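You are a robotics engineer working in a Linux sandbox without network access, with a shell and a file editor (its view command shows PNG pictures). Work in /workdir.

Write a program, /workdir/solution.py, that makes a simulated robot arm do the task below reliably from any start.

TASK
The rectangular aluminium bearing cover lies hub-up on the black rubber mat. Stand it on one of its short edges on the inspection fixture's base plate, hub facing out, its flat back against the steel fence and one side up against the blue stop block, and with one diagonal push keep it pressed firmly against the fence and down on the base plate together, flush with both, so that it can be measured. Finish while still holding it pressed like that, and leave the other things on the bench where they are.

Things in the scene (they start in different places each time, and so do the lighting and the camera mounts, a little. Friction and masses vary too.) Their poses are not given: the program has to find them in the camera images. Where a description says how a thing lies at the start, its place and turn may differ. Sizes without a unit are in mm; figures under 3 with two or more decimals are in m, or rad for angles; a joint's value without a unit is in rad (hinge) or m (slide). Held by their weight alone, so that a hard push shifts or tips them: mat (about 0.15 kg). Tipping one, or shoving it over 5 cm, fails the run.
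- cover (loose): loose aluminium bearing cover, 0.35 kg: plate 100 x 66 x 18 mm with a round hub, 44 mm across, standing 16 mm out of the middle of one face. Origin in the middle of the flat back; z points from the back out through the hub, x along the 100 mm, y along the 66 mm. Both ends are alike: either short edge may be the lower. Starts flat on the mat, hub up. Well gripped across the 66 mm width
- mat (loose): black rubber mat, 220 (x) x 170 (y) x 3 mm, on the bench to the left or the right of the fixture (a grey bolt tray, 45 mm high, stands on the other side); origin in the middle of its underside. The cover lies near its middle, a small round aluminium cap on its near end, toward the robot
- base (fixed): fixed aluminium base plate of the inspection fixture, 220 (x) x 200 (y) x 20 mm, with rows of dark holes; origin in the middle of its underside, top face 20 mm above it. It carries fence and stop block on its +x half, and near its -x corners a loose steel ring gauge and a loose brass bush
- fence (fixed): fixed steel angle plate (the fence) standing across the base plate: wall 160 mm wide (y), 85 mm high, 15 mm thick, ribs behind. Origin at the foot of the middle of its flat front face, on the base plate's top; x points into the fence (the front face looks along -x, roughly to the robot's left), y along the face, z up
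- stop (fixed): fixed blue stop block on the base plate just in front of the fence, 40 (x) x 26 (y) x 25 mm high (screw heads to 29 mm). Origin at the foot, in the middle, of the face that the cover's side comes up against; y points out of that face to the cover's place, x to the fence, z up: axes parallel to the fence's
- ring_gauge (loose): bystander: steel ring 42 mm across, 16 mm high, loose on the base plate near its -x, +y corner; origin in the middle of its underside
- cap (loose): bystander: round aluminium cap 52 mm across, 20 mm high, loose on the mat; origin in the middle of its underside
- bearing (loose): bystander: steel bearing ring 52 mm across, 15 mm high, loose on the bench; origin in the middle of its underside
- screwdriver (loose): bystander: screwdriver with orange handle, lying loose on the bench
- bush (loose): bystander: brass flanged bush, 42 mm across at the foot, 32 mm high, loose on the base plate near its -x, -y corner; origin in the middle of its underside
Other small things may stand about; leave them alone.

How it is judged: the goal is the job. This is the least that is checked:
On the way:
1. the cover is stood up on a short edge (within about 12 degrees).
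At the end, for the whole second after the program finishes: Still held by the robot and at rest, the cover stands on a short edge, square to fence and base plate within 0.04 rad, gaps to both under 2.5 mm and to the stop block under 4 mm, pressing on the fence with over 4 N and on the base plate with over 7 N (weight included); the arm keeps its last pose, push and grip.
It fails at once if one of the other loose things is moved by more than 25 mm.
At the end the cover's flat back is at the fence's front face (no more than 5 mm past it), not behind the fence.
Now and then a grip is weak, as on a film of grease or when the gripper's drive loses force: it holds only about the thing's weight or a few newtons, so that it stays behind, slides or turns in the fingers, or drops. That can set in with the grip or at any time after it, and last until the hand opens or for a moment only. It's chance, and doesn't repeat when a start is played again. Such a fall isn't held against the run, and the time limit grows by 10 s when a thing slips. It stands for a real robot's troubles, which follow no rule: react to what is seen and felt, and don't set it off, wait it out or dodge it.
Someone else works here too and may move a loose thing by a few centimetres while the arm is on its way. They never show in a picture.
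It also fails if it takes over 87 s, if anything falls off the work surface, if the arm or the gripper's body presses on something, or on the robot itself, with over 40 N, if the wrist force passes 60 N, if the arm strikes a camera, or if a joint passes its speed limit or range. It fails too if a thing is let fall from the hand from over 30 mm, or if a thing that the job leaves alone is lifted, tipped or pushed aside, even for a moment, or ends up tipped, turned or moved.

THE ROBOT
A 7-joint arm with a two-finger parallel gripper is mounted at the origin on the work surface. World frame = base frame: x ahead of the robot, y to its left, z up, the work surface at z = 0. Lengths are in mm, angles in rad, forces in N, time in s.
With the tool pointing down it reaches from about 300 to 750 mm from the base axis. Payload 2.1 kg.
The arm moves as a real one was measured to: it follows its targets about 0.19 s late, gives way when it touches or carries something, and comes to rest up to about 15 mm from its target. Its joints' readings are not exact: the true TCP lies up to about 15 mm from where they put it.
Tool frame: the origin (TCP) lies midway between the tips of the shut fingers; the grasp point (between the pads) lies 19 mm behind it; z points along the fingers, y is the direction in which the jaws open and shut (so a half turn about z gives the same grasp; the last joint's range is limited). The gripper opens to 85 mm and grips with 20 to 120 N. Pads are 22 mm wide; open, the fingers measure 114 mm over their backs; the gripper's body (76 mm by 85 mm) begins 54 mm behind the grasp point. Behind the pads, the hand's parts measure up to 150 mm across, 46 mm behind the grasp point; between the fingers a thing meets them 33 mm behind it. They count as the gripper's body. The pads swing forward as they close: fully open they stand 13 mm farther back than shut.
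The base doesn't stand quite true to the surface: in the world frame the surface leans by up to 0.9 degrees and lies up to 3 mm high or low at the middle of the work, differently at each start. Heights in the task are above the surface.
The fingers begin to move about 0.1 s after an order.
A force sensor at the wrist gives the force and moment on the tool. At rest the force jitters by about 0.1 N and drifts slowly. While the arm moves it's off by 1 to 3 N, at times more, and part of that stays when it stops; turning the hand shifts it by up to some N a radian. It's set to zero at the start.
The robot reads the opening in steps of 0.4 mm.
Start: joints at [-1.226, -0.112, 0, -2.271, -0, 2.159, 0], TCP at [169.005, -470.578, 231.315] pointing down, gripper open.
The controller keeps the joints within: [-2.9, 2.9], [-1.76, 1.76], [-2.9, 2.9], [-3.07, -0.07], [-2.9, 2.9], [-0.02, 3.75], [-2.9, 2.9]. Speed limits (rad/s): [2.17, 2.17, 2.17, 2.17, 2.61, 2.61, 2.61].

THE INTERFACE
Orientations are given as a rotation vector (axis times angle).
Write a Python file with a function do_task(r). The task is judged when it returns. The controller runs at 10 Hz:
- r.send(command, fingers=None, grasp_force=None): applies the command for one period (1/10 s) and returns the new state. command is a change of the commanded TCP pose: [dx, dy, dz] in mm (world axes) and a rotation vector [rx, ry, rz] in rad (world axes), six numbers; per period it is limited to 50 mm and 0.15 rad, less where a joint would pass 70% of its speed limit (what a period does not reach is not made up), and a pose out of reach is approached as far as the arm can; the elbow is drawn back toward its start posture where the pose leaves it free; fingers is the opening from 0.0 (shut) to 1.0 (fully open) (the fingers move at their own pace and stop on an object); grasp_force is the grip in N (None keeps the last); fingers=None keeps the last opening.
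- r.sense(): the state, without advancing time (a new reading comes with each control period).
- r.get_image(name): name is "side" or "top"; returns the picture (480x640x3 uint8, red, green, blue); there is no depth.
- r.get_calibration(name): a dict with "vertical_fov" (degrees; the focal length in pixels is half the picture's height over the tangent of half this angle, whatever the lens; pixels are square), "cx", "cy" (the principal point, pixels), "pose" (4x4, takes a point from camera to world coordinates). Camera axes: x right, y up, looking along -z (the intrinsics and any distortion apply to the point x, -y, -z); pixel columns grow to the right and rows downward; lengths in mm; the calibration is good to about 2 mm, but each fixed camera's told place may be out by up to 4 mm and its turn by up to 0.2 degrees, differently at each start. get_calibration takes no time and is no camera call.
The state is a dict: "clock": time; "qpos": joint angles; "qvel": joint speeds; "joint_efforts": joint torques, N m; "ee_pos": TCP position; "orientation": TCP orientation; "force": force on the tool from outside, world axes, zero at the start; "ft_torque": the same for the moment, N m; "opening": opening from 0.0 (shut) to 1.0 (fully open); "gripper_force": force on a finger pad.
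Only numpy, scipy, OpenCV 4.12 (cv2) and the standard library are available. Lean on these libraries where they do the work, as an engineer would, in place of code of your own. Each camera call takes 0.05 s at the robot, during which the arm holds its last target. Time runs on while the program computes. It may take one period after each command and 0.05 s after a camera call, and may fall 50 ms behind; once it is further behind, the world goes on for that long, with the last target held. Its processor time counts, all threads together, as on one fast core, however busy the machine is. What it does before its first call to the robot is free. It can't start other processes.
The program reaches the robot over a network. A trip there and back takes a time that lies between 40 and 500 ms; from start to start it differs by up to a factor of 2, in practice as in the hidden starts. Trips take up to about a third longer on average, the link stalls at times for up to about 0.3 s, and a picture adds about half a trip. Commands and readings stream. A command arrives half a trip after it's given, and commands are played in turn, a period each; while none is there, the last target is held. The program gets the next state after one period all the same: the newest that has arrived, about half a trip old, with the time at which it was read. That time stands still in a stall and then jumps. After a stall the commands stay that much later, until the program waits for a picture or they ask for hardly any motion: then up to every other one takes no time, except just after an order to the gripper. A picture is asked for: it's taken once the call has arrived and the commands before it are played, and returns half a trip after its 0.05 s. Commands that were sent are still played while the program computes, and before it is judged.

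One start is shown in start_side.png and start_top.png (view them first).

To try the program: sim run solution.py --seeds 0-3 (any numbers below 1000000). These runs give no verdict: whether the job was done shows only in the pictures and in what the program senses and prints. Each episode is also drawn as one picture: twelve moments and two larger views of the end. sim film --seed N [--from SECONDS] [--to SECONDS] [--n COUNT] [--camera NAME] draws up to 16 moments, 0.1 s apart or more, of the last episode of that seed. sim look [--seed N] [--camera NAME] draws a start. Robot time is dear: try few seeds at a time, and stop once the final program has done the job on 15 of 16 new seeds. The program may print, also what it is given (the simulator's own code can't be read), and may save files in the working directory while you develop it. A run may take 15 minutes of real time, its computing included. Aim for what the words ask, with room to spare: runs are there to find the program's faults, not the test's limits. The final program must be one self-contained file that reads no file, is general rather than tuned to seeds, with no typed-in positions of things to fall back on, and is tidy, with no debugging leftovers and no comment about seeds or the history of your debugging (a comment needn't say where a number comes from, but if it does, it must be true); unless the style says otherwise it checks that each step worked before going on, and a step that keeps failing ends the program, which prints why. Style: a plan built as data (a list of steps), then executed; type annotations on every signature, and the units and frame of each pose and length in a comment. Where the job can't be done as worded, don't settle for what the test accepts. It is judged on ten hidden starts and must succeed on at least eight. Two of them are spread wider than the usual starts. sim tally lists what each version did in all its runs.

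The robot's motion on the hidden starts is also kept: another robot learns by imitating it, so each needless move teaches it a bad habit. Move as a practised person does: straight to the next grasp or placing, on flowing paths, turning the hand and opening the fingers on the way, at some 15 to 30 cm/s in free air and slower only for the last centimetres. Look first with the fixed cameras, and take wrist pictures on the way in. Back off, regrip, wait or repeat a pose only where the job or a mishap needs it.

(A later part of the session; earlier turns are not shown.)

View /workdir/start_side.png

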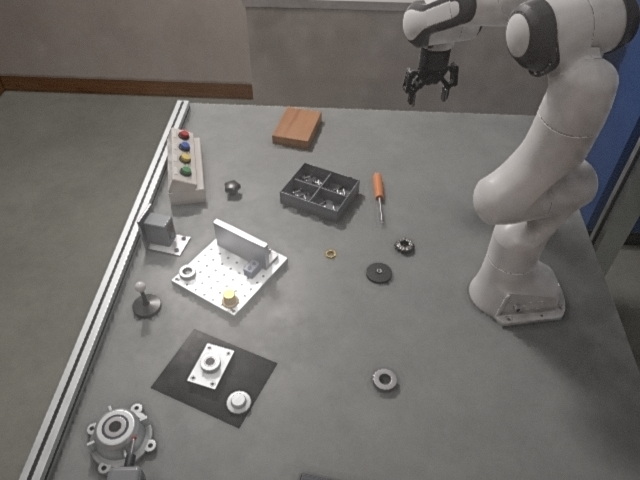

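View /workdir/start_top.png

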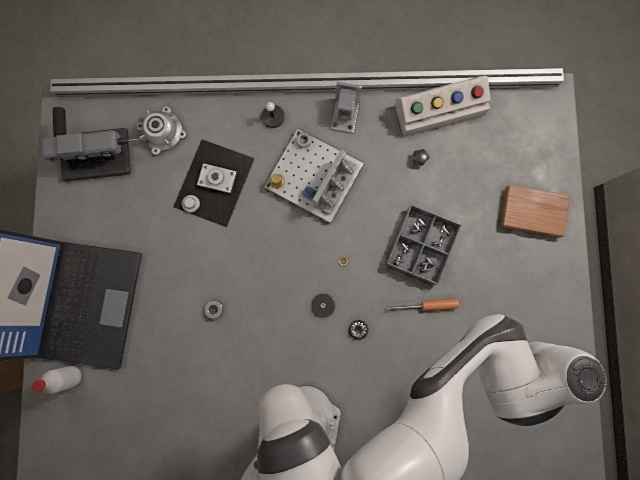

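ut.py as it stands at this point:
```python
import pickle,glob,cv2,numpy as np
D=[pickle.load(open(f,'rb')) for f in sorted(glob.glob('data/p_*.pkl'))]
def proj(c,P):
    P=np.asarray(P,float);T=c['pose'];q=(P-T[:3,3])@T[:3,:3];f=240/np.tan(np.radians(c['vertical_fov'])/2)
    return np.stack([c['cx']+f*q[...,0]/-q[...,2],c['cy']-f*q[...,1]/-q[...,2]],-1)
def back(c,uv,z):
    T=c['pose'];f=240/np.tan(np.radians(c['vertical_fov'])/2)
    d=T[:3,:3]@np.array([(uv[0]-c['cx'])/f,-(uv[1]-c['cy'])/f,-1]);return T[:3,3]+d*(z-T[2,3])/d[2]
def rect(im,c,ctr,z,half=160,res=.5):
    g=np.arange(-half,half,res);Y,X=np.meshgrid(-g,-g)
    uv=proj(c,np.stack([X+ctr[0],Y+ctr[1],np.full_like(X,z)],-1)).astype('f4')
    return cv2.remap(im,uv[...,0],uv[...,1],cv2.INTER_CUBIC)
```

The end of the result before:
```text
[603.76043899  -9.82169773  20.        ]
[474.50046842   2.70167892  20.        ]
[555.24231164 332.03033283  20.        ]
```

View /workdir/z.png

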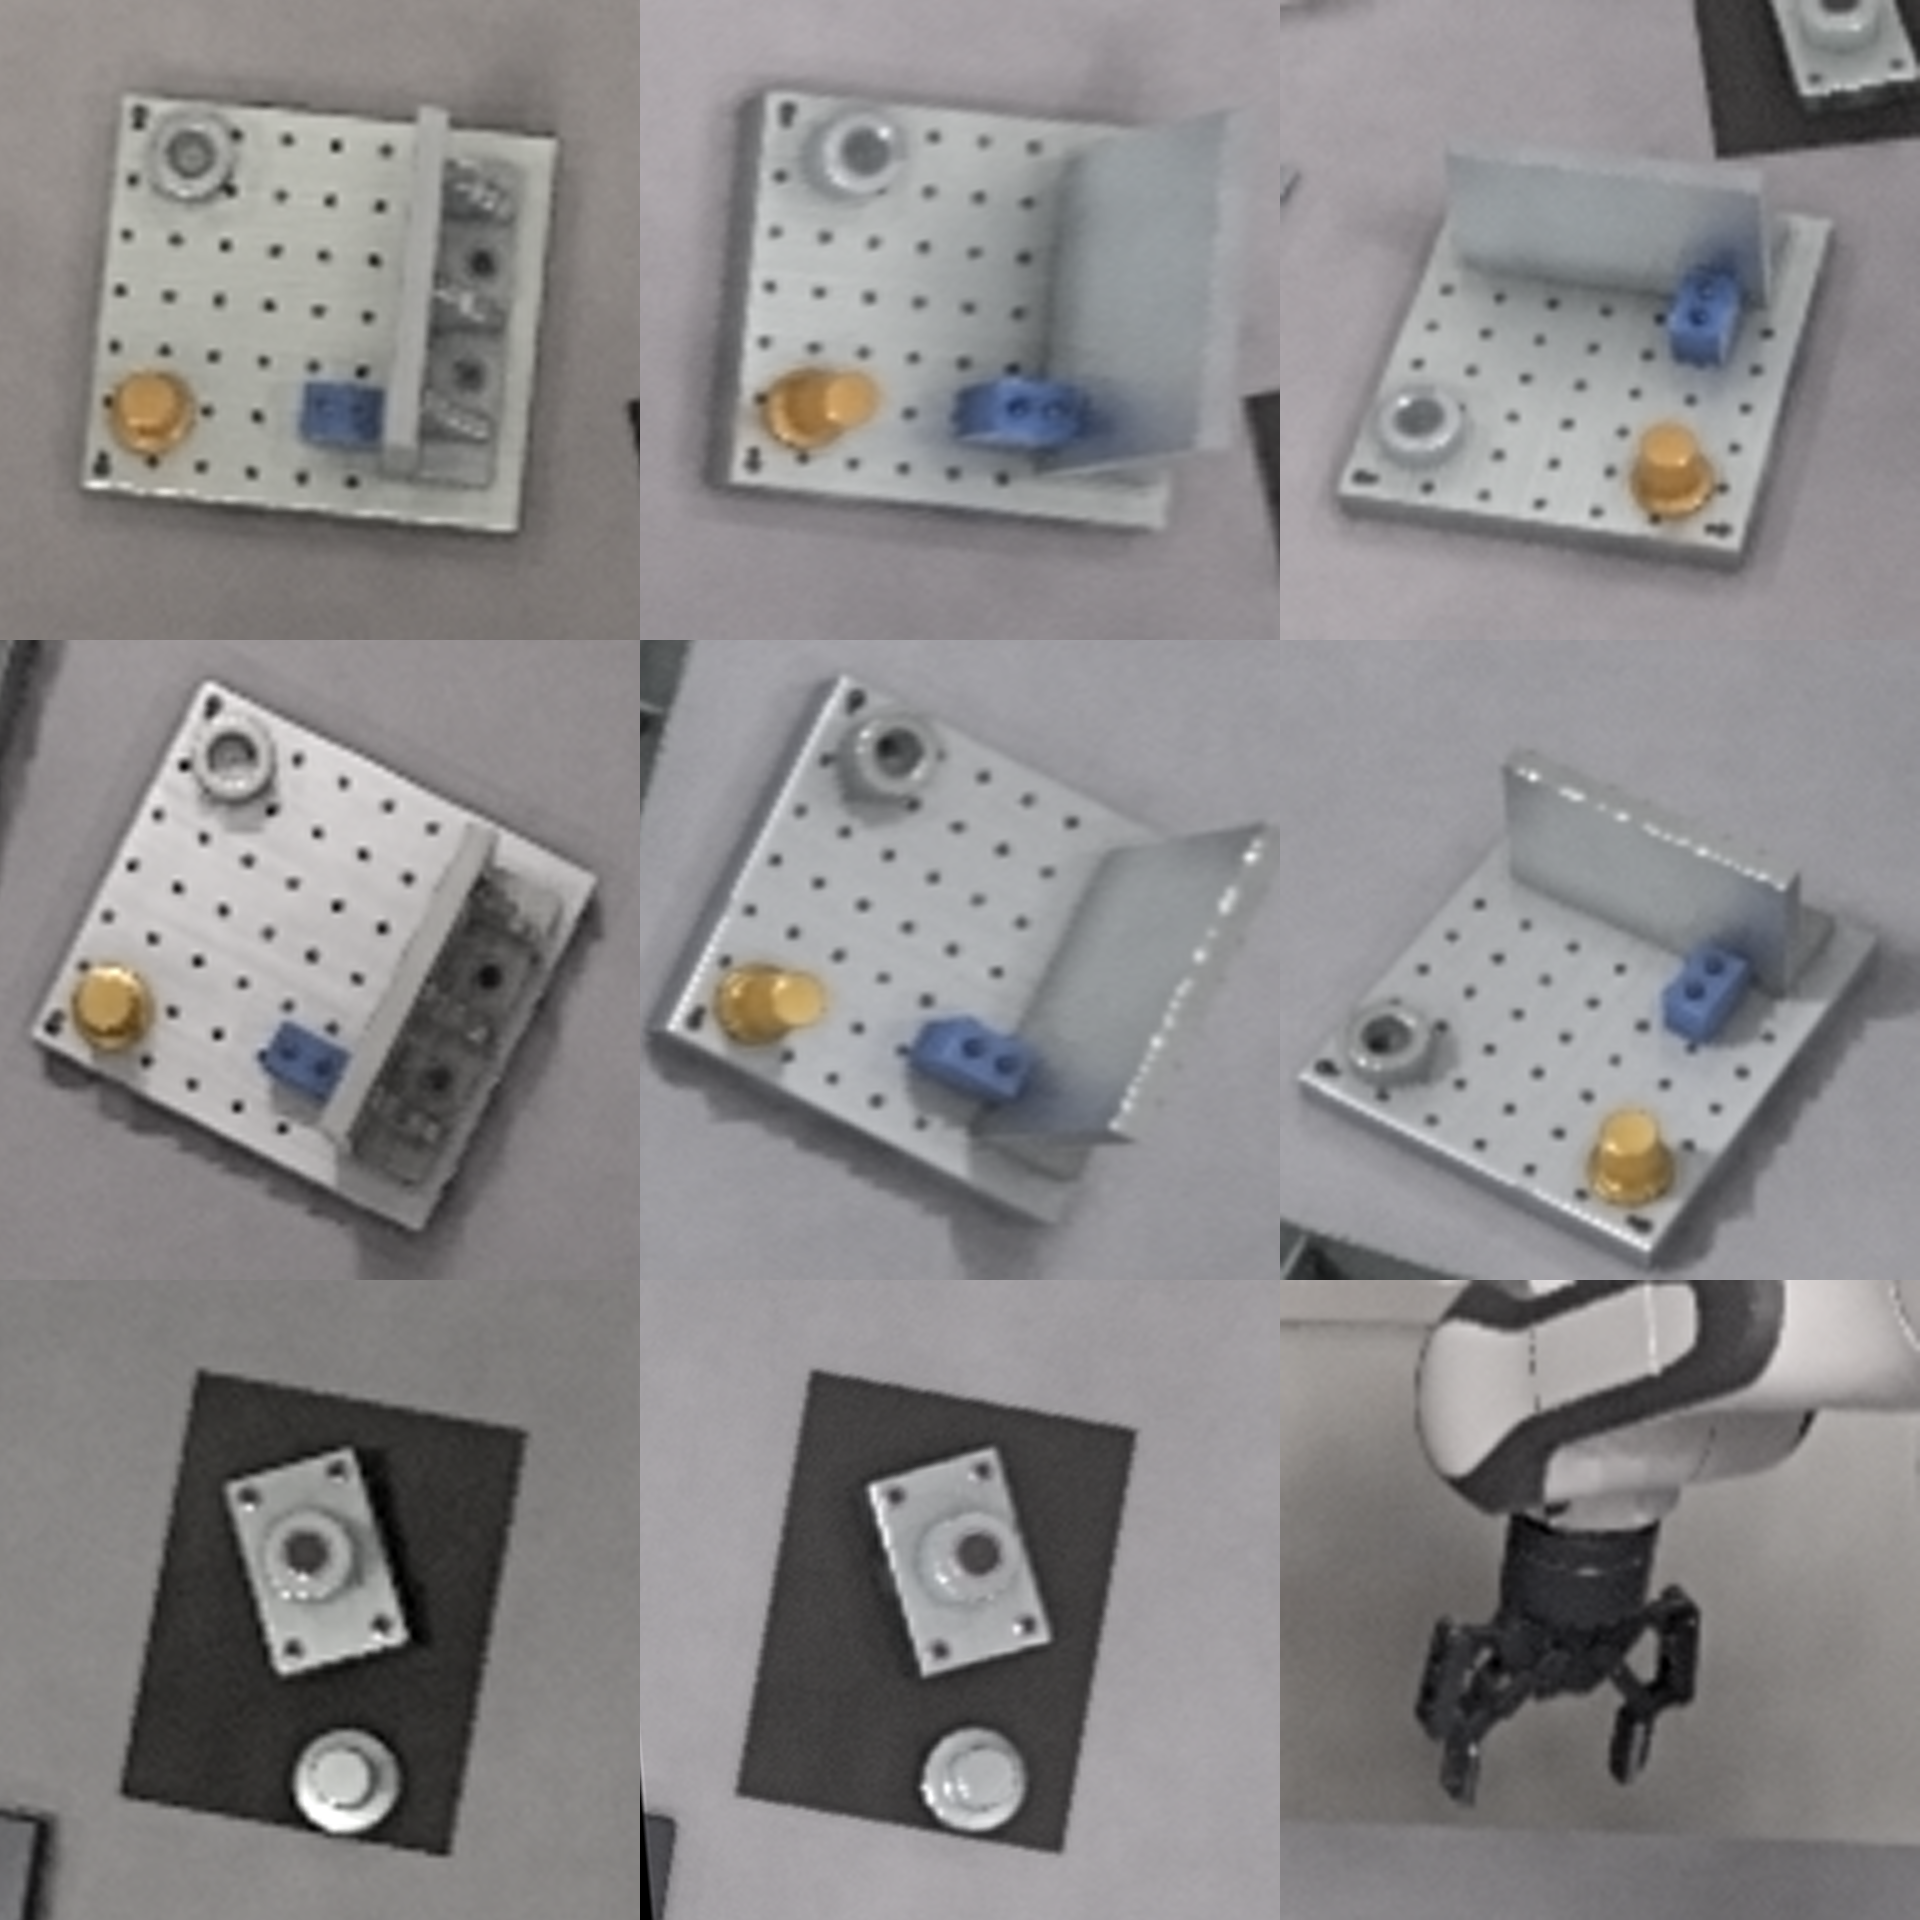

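```bash
cd /workdir; cat > fx.py <<'E'
from ut import *
from scipy.optimize import least_squares
from scipy import ndimage as ni
from scipy.spatial import cKDTree
H=np.array([(-95+25*i,-84+28*j) for i in range(6) for j in range(7)],float)
def spots(im):
    g=np.log(cv2.cvtColor(im,cv2.COLOR_RGB2GRAY).astype('f4')+10)
    r=cv2.GaussianBlur(g,(0,0),2.0)-cv2.GaussianBlur(g,(0,0),.8)
    bh=cv2.morphologyEx(cv2.GaussianBlur(g,(0,0),.6),cv2.MORPH_BLACKHAT,np.ones((5,5)))
    v,u=np.nonzero((r==ni.maximum_filter(r,5))&(r>.04)&(bh>.1));k=(v>1)&(u>1)&(v<478)&(u<638);v,u=v[k],u[k]
    du=.5*(r[v,u-1]-r[v,u+1])/(r[v,u-1]-2*r[v,u]+r[v,u+1]);dv=.5*(r[v-1,u]-r[v+1,u])/(r[v-1,u]-2*r[v,u]+r[v+1,u])
    return np.c_[u+du,v+dv]
def R2(a):return np.array([[np.cos(a),-np.sin(a)],[np.sin(a),np.cos(a)]])
rows=[];rows2=[]
for d in D:
    im=d['top'].astype(int);b=(im[...,2]-im[...,0]>35).astype('u1')
    n,l,st,ce=cv2.connectedComponentsWithStats(b)
    c=[back(d['ctop'],ce[i],45) for i in range(1,n) if 40<st[i,4]<400]
    c=min(c,key=lambda p:np.hypot(p[0]-480,p[1]))
    out=[]
    for cam in('top','side'):
        S=np.array([back(d['c'+cam],s,20)[:2] for s in spots(d[cam])]);S=S[np.linalg.norm(S-c[:2],axis=1)<200];t=cKDTree(S)
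        best=(-1,)
        for a in np.radians(np.arange(-140,-70,1.5)):
            g=np.mgrid[-12:13:2,-12:13:2].reshape(2,-1).T
            o=c[:2]-(np.array([20,-50])+g)@R2(a).T
            dd=t.query(o[:,None]+H@R2(a).T)[0];s=np.exp(-dd**2/12).sum(1)
            if s.max()>best[0]:best=(s.max(),*o[s.argmax()],a)
        p=np.array(best[1:])
        for _ in range(2):
            dd,ix=t.query(p[:2]+H@R2(p[2]).T);k=dd<3.5
            f=least_squares(lambda p:(p[:2]+(H[k]*p[3:])@R2(p[2]).T-S[ix[k]]).ravel(),np.r_[p[:3],1,1],loss='soft_l1',f_scale=.5);p=f.x
        print(cam,k.sum(),p[:2].round(1),np.degrees(p[2]).round(2),p[3:].round(3),f.fun.std().round(2),'stop',((c[:2]-p[:2])@R2(p[2])).round(1),end=' | ')
        if cam=='top':
            g=np.arange(-130,130,.5);X,Y=np.meshgrid(g,-g)
            for z,rr in((20,rows),(105,rows2)):
                P=np.stack([X,Y],-1)@R2(p[2]).T+p[:2];uv=proj(d['ctop'],np.dstack([P,X*0+z])).astype('f4')
                rr.append(cv2.remap(d['top'],uv[...,0],uv[...,1],cv2.INTER_CUBIC))
    print()
def grid(i):
    i=i.astype('u1').copy()
    for k in range(-120,130,20):
        cv2.putText(i,str(k),(260+2*k-8,12),0,.3,(255,0,0));cv2.putText(i,str(k),(0,260-2*k+3),0,.3,(255,0,0))
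        for m in range(-120,130,20):i[260-2*m,260+2*k]=(255,0,0)
    return cv2.resize(i,None,fx=1.8,fy=1.8)
cv2.imwrite('z.png',np.vstack([np.hstack([grid(np.mean(rows,0)),grid(np.mean(rows2,0))]),cv2.resize(np.vstack([np.hstack(rows2[:6]),np.hstack(rows2[6:])]),None,fx=.6,fy=.6)])[...,::-1])
E
python3 fx.py
cat > kin.py <<'E'
import numpy as np
from scipy.spatial.transform import Rotation as Ro
DH=[(0,333,0),(0,0,-1),(0,316,1),(82.5,0,1),(-82.5,384,-1),(0,0,1),(88,0,1)]
def fk(q):
    T=np.eye(4);o=[]
    for (a,d,al),t in zip(DH,q):
        ca,sa=(1,0) if al==0 else (0,al);c,s=np.cos(t),np.sin(t)
        T=T@np.array([[c,-s,0,a],[s*ca,c*ca,-sa,-sa*d],[s*sa,c*sa,ca,ca*d],[0,0,0,1]]);o.append(T)
    return o
if __name__=='__main__':
    from ut import D
    s=D[0]['s'];T=np.eye(4);T[:3,:3]=Ro.from_rotvec(s['orientation']).as_matrix();T[:3,3]=s['ee_pos']
    print((np.linalg.inv(fk(s['qpos'])[-1])@T).round(4))
E
python3 kin.py
```

View /workdir/z.png

```text
top 36 [651.4 -27.5] -122.85 [1.004 1.001] 0.5 stop [ 22.1 -49.9] | side 35 [643.8 -27.6] -122.63 [0.994 0.991] 0.47 stop [ 17.8 -43.7] | 
top 7 [ 923.7 -402.8] -76.36 [0.974 1.008] 1.13 stop [ 18.7 -54.6] | side 5 [ 919.1 -395.8] -74.88 [0.986 1.005] 0.57 stop [ 25.2 -52.5] | 
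top 7 [ 932.6 -414.5] -90.73 [1.002 0.995] 1.17 stop [ 30.1 -45.9] | side 6 [ 935. -422.] -89.75 [0.989 0.979] 1.8 stop [ 21.9 -48.8] | 
top 36 [520.4  21.7] -106.53 [1.002 1.004] 0.47 stop [ 26.6 -60.6] | side 34 [519.5  22.5] -106.91 [1.    1.004] 0.48 stop [ 27.4 -59.4] | 
top 7 [ 925.6 -414.1] -73.11 [1.054 1.004] 1.44 stop [ 15.8 -56.7] | side 5 [ 925.2 -427.9] -89.38 [1.007 1.019] 0.95 stop [ 17.2 -49.4] | 
top 37 [627.3   0. ] -115.36 [1.    0.996] 0.4 stop [ 22.6 -44.1] | side 38 [629.    1.2] -115.02 [0.995 0.995] 0.72 stop [ 24.1 -45.3] | 
top 8 [ 925.  -405.1] -78.83 [0.982 1.016] 1.28 stop [ 30.  -51.8] | side 4 [ 925.  -428.6] -104.59 [0.974 0.965] 1.02 stop [ 26.7 -39.5] | 
top 35 [478.9  11.2] -116.63 [1.004 1.002] 0.37 stop [ 27.2 -50.8] | side 33 [481.8  11.1] -116.77 [0.992 1.003] 0.36 stop [ 28.6 -53.4] | 
[[  1.    0.    0.    0. ]
 [ -0.    1.   -0.   -0. ]
 [ -0.    0.    1.  280.4]
 [  0.    0.    0.    1. ]]
Traceback (most recent call last):
  File "/workdir/fx.py", line 19, in <module>
    c=min(c,key=lambda p:np.hypot(p[0]-480,p[1]))
ValueError: min() iterable argument is empty
```

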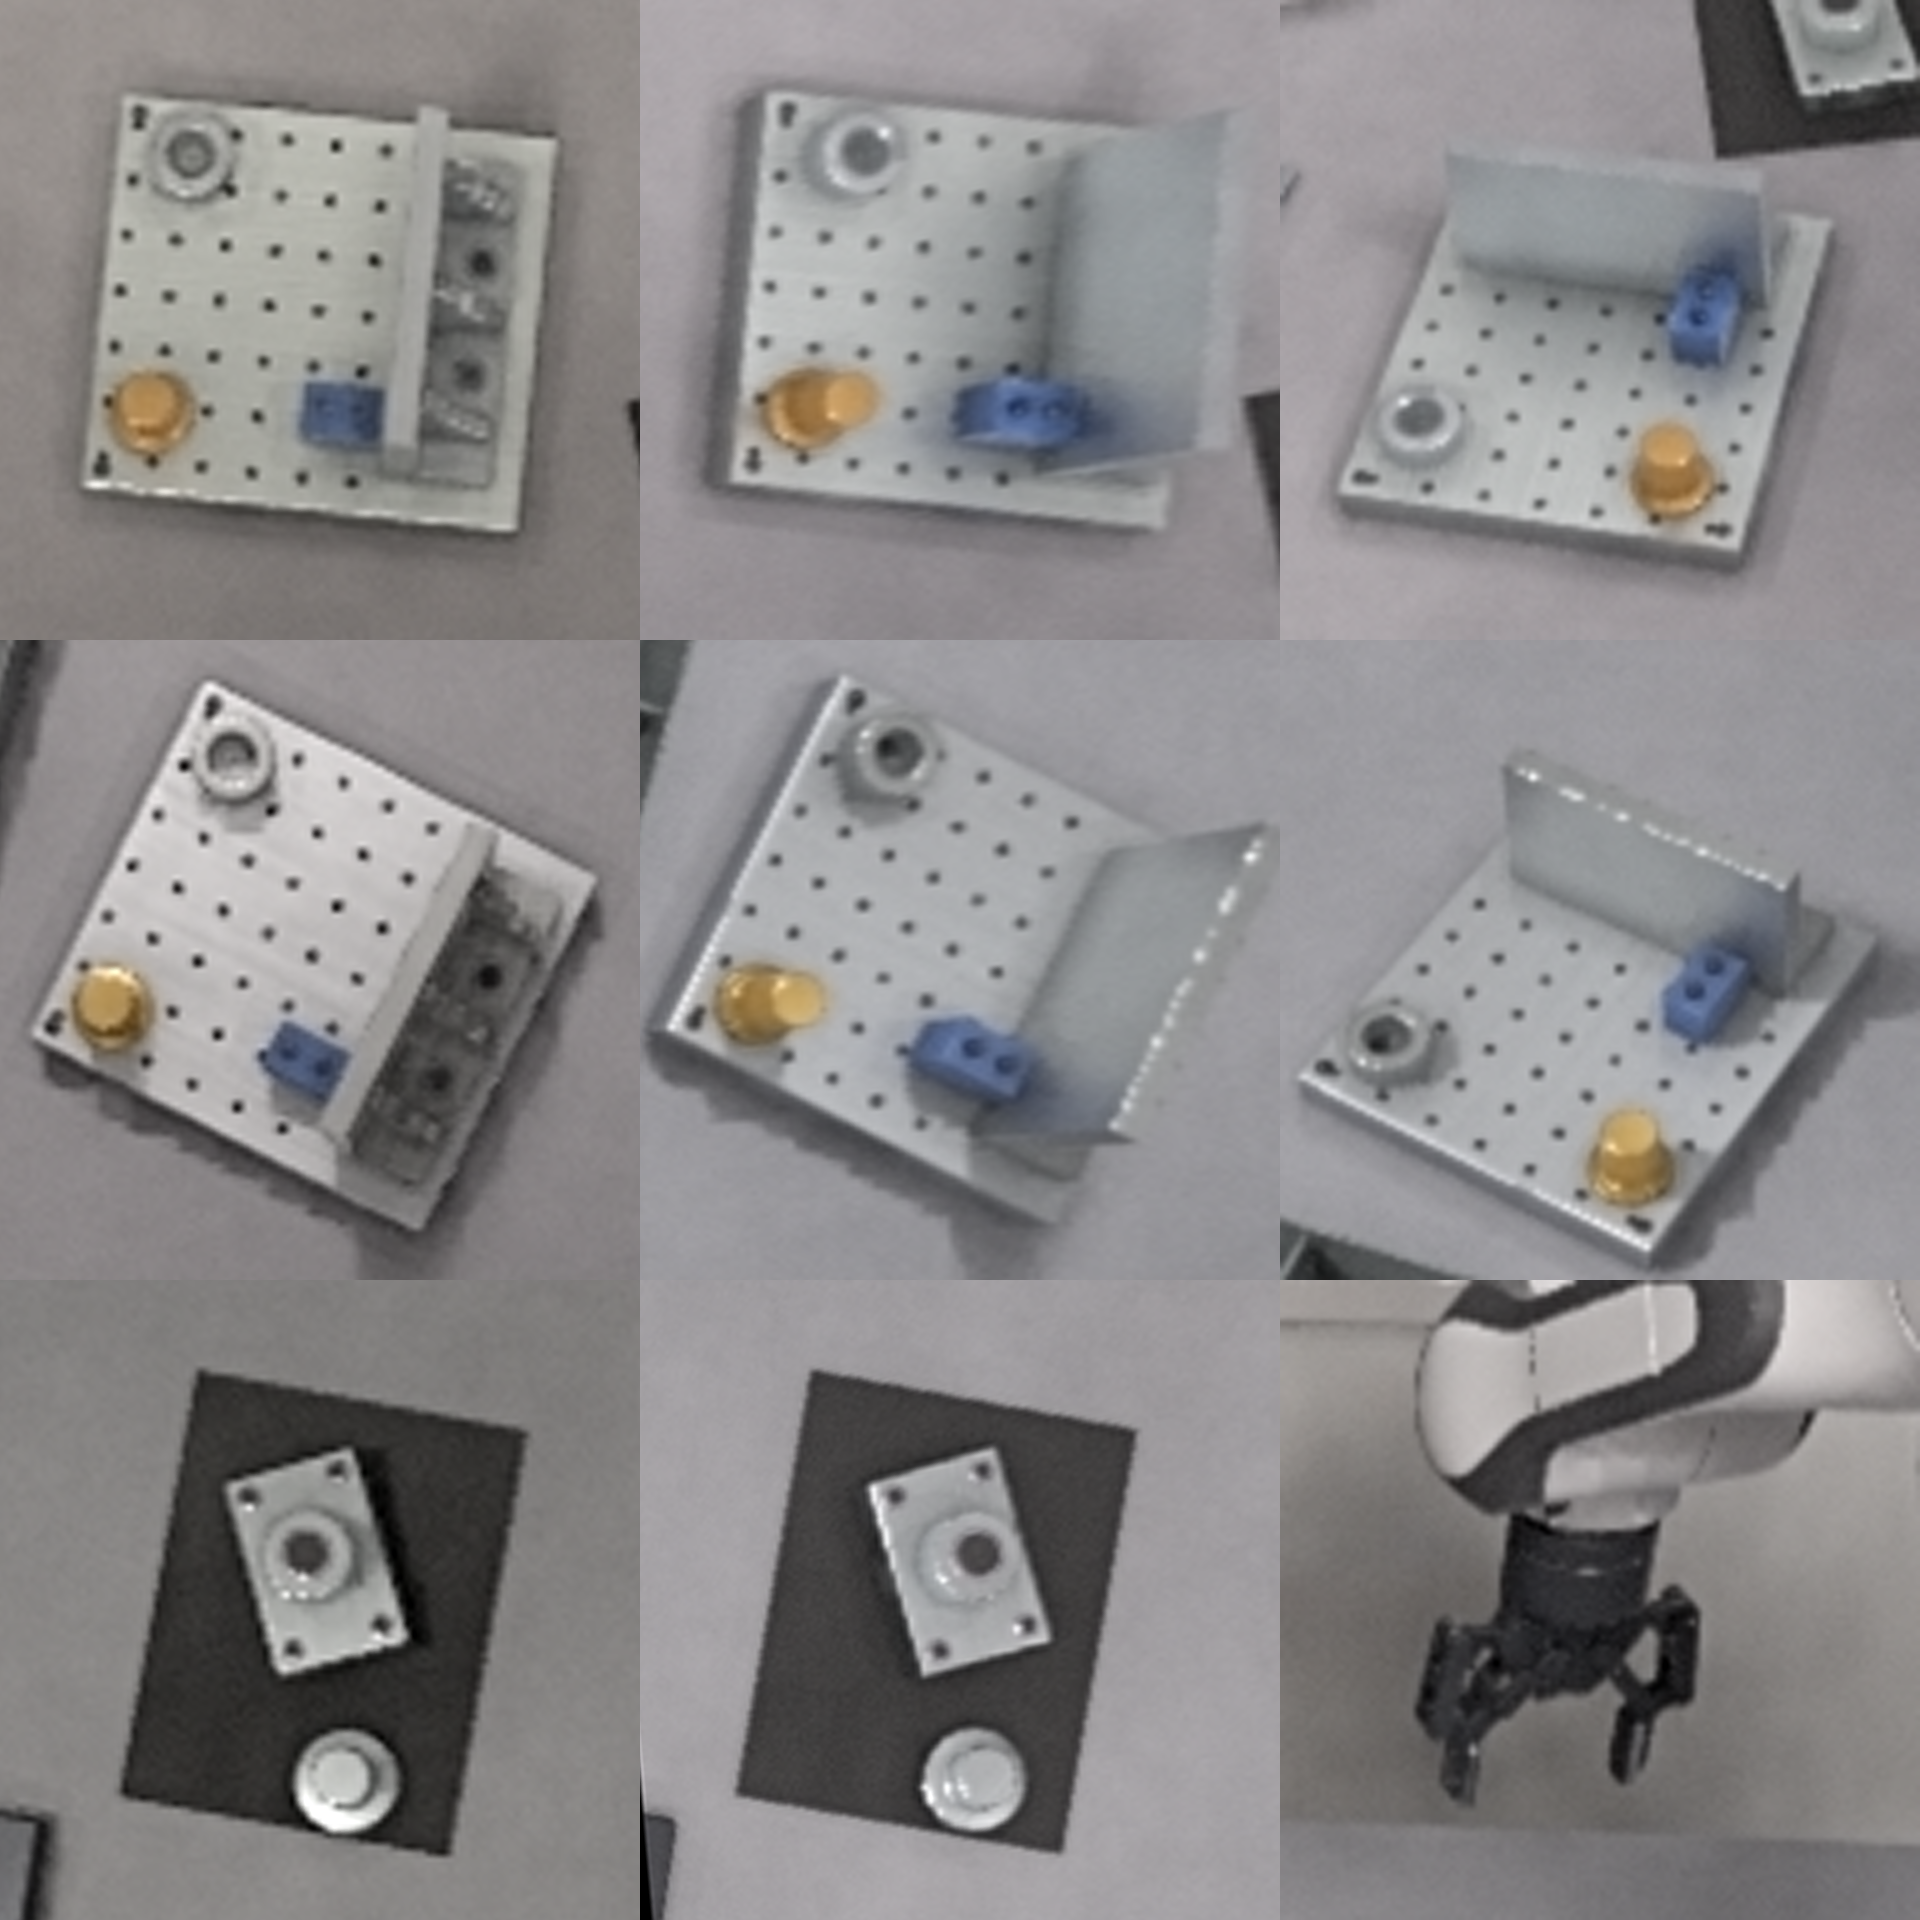

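```bash
cd /workdir; sed -i "s/b=(im\[...,2\]-im\[...,0\]>35)/b=((im[...,2]+10)>1.3*(im[...,0]+10))/" fx.py; python3 fx.py
```

View /workdir/z.png

```text
top 35 [651.4 -27.5] -122.88 [1.003 1.002] 0.33 stop [ 23.4 -48.1] | side 35 [643.8 -27.6] -122.63 [0.994 0.991] 0.47 stop [ 19.  -41.9] | 
top 36 [608.7  -3.9] -96.05 [0.995 0.994] 0.49 stop [ 23.3 -54.1] | side 34 [610.6  -9.1] -95.58 [0.998 0.991] 0.68 stop [ 17.9 -56.7] | 
top 35 [ 599.4 -107.8] -120.6 [1.001 1.   ] 0.49 stop [ 27.7 -42.6] | side 31 [ 588.7 -122.9] -120.45 [0.99  0.995] 0.49 stop [  9.1 -41. ] | 
top 36 [520.4  21.7] -106.53 [1.002 1.004] 0.47 stop [ 27.2 -60. ] | side 34 [519.5  22.5] -106.91 [1.    1.004] 0.48 stop [ 28.1 -58.8] | 
top 35 [594.6 -59.2] -121.13 [0.996 0.998] 0.3 stop [ 30.9 -48.9] | side 30 [585.1 -76.5] -120.43 [1.001 0.991] 0.19 stop [ 10.6 -49.8] | 
top 37 [627.3   0. ] -115.36 [1.    0.996] 0.4 stop [ 23.8 -43.1] | side 38 [629.    1.2] -115.02 [0.995 0.995] 0.72 stop [ 25.3 -44.3] | 
top 8 [ 925.  -405.1] -78.83 [0.982 1.016] 1.28 stop [ 29.1 -52. ] | side 4 [ 925.  -428.6] -104.59 [0.974 0.965] 1.02 stop [ 26.1 -40.1] | 
top 35 [478.9  11.2] -116.63 [1.004 1.002] 0.37 stop [ 28.3 -51.1] | side 33 [481.8  11.1] -116.77 [0.992 1.003] 0.36 stop [ 29.7 -53.7] | 
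top 34 [518.1  42.4] -100.82 [0.999 1.   ] 0.37 stop [ 25.5 -57.5] | side 36 [515.2  38.6] -100.37 [1.003 1.   ] 0.63 stop [ 20.7 -55.5] | 
top 36 [523.7  42. ] -101.0 [0.996 0.996] 0.48 stop [ 27.3 -38.9] | side 26 [542.1  22. ] -100.29 [0.995 0.988] 0.25 stop [ 10.4 -60.9] | 
top 39 [511.9  60.8] -119.21 [1. 1.] 0.56 stop [ 26.3 -59.5] | side 35 [509.6  66.3] -118.64 [0.997 0.993] 0.31 stop [ 29.5 -55.1] | 
top 34 [603.6 -34.3] -122.11 [0.998 0.999] 0.32 stop [ 22.2 -53.1] | side 33 [611.8 -33.3] -122.3 [0.999 1.003] 0.24 stop [ 27.6 -59.5] |
```

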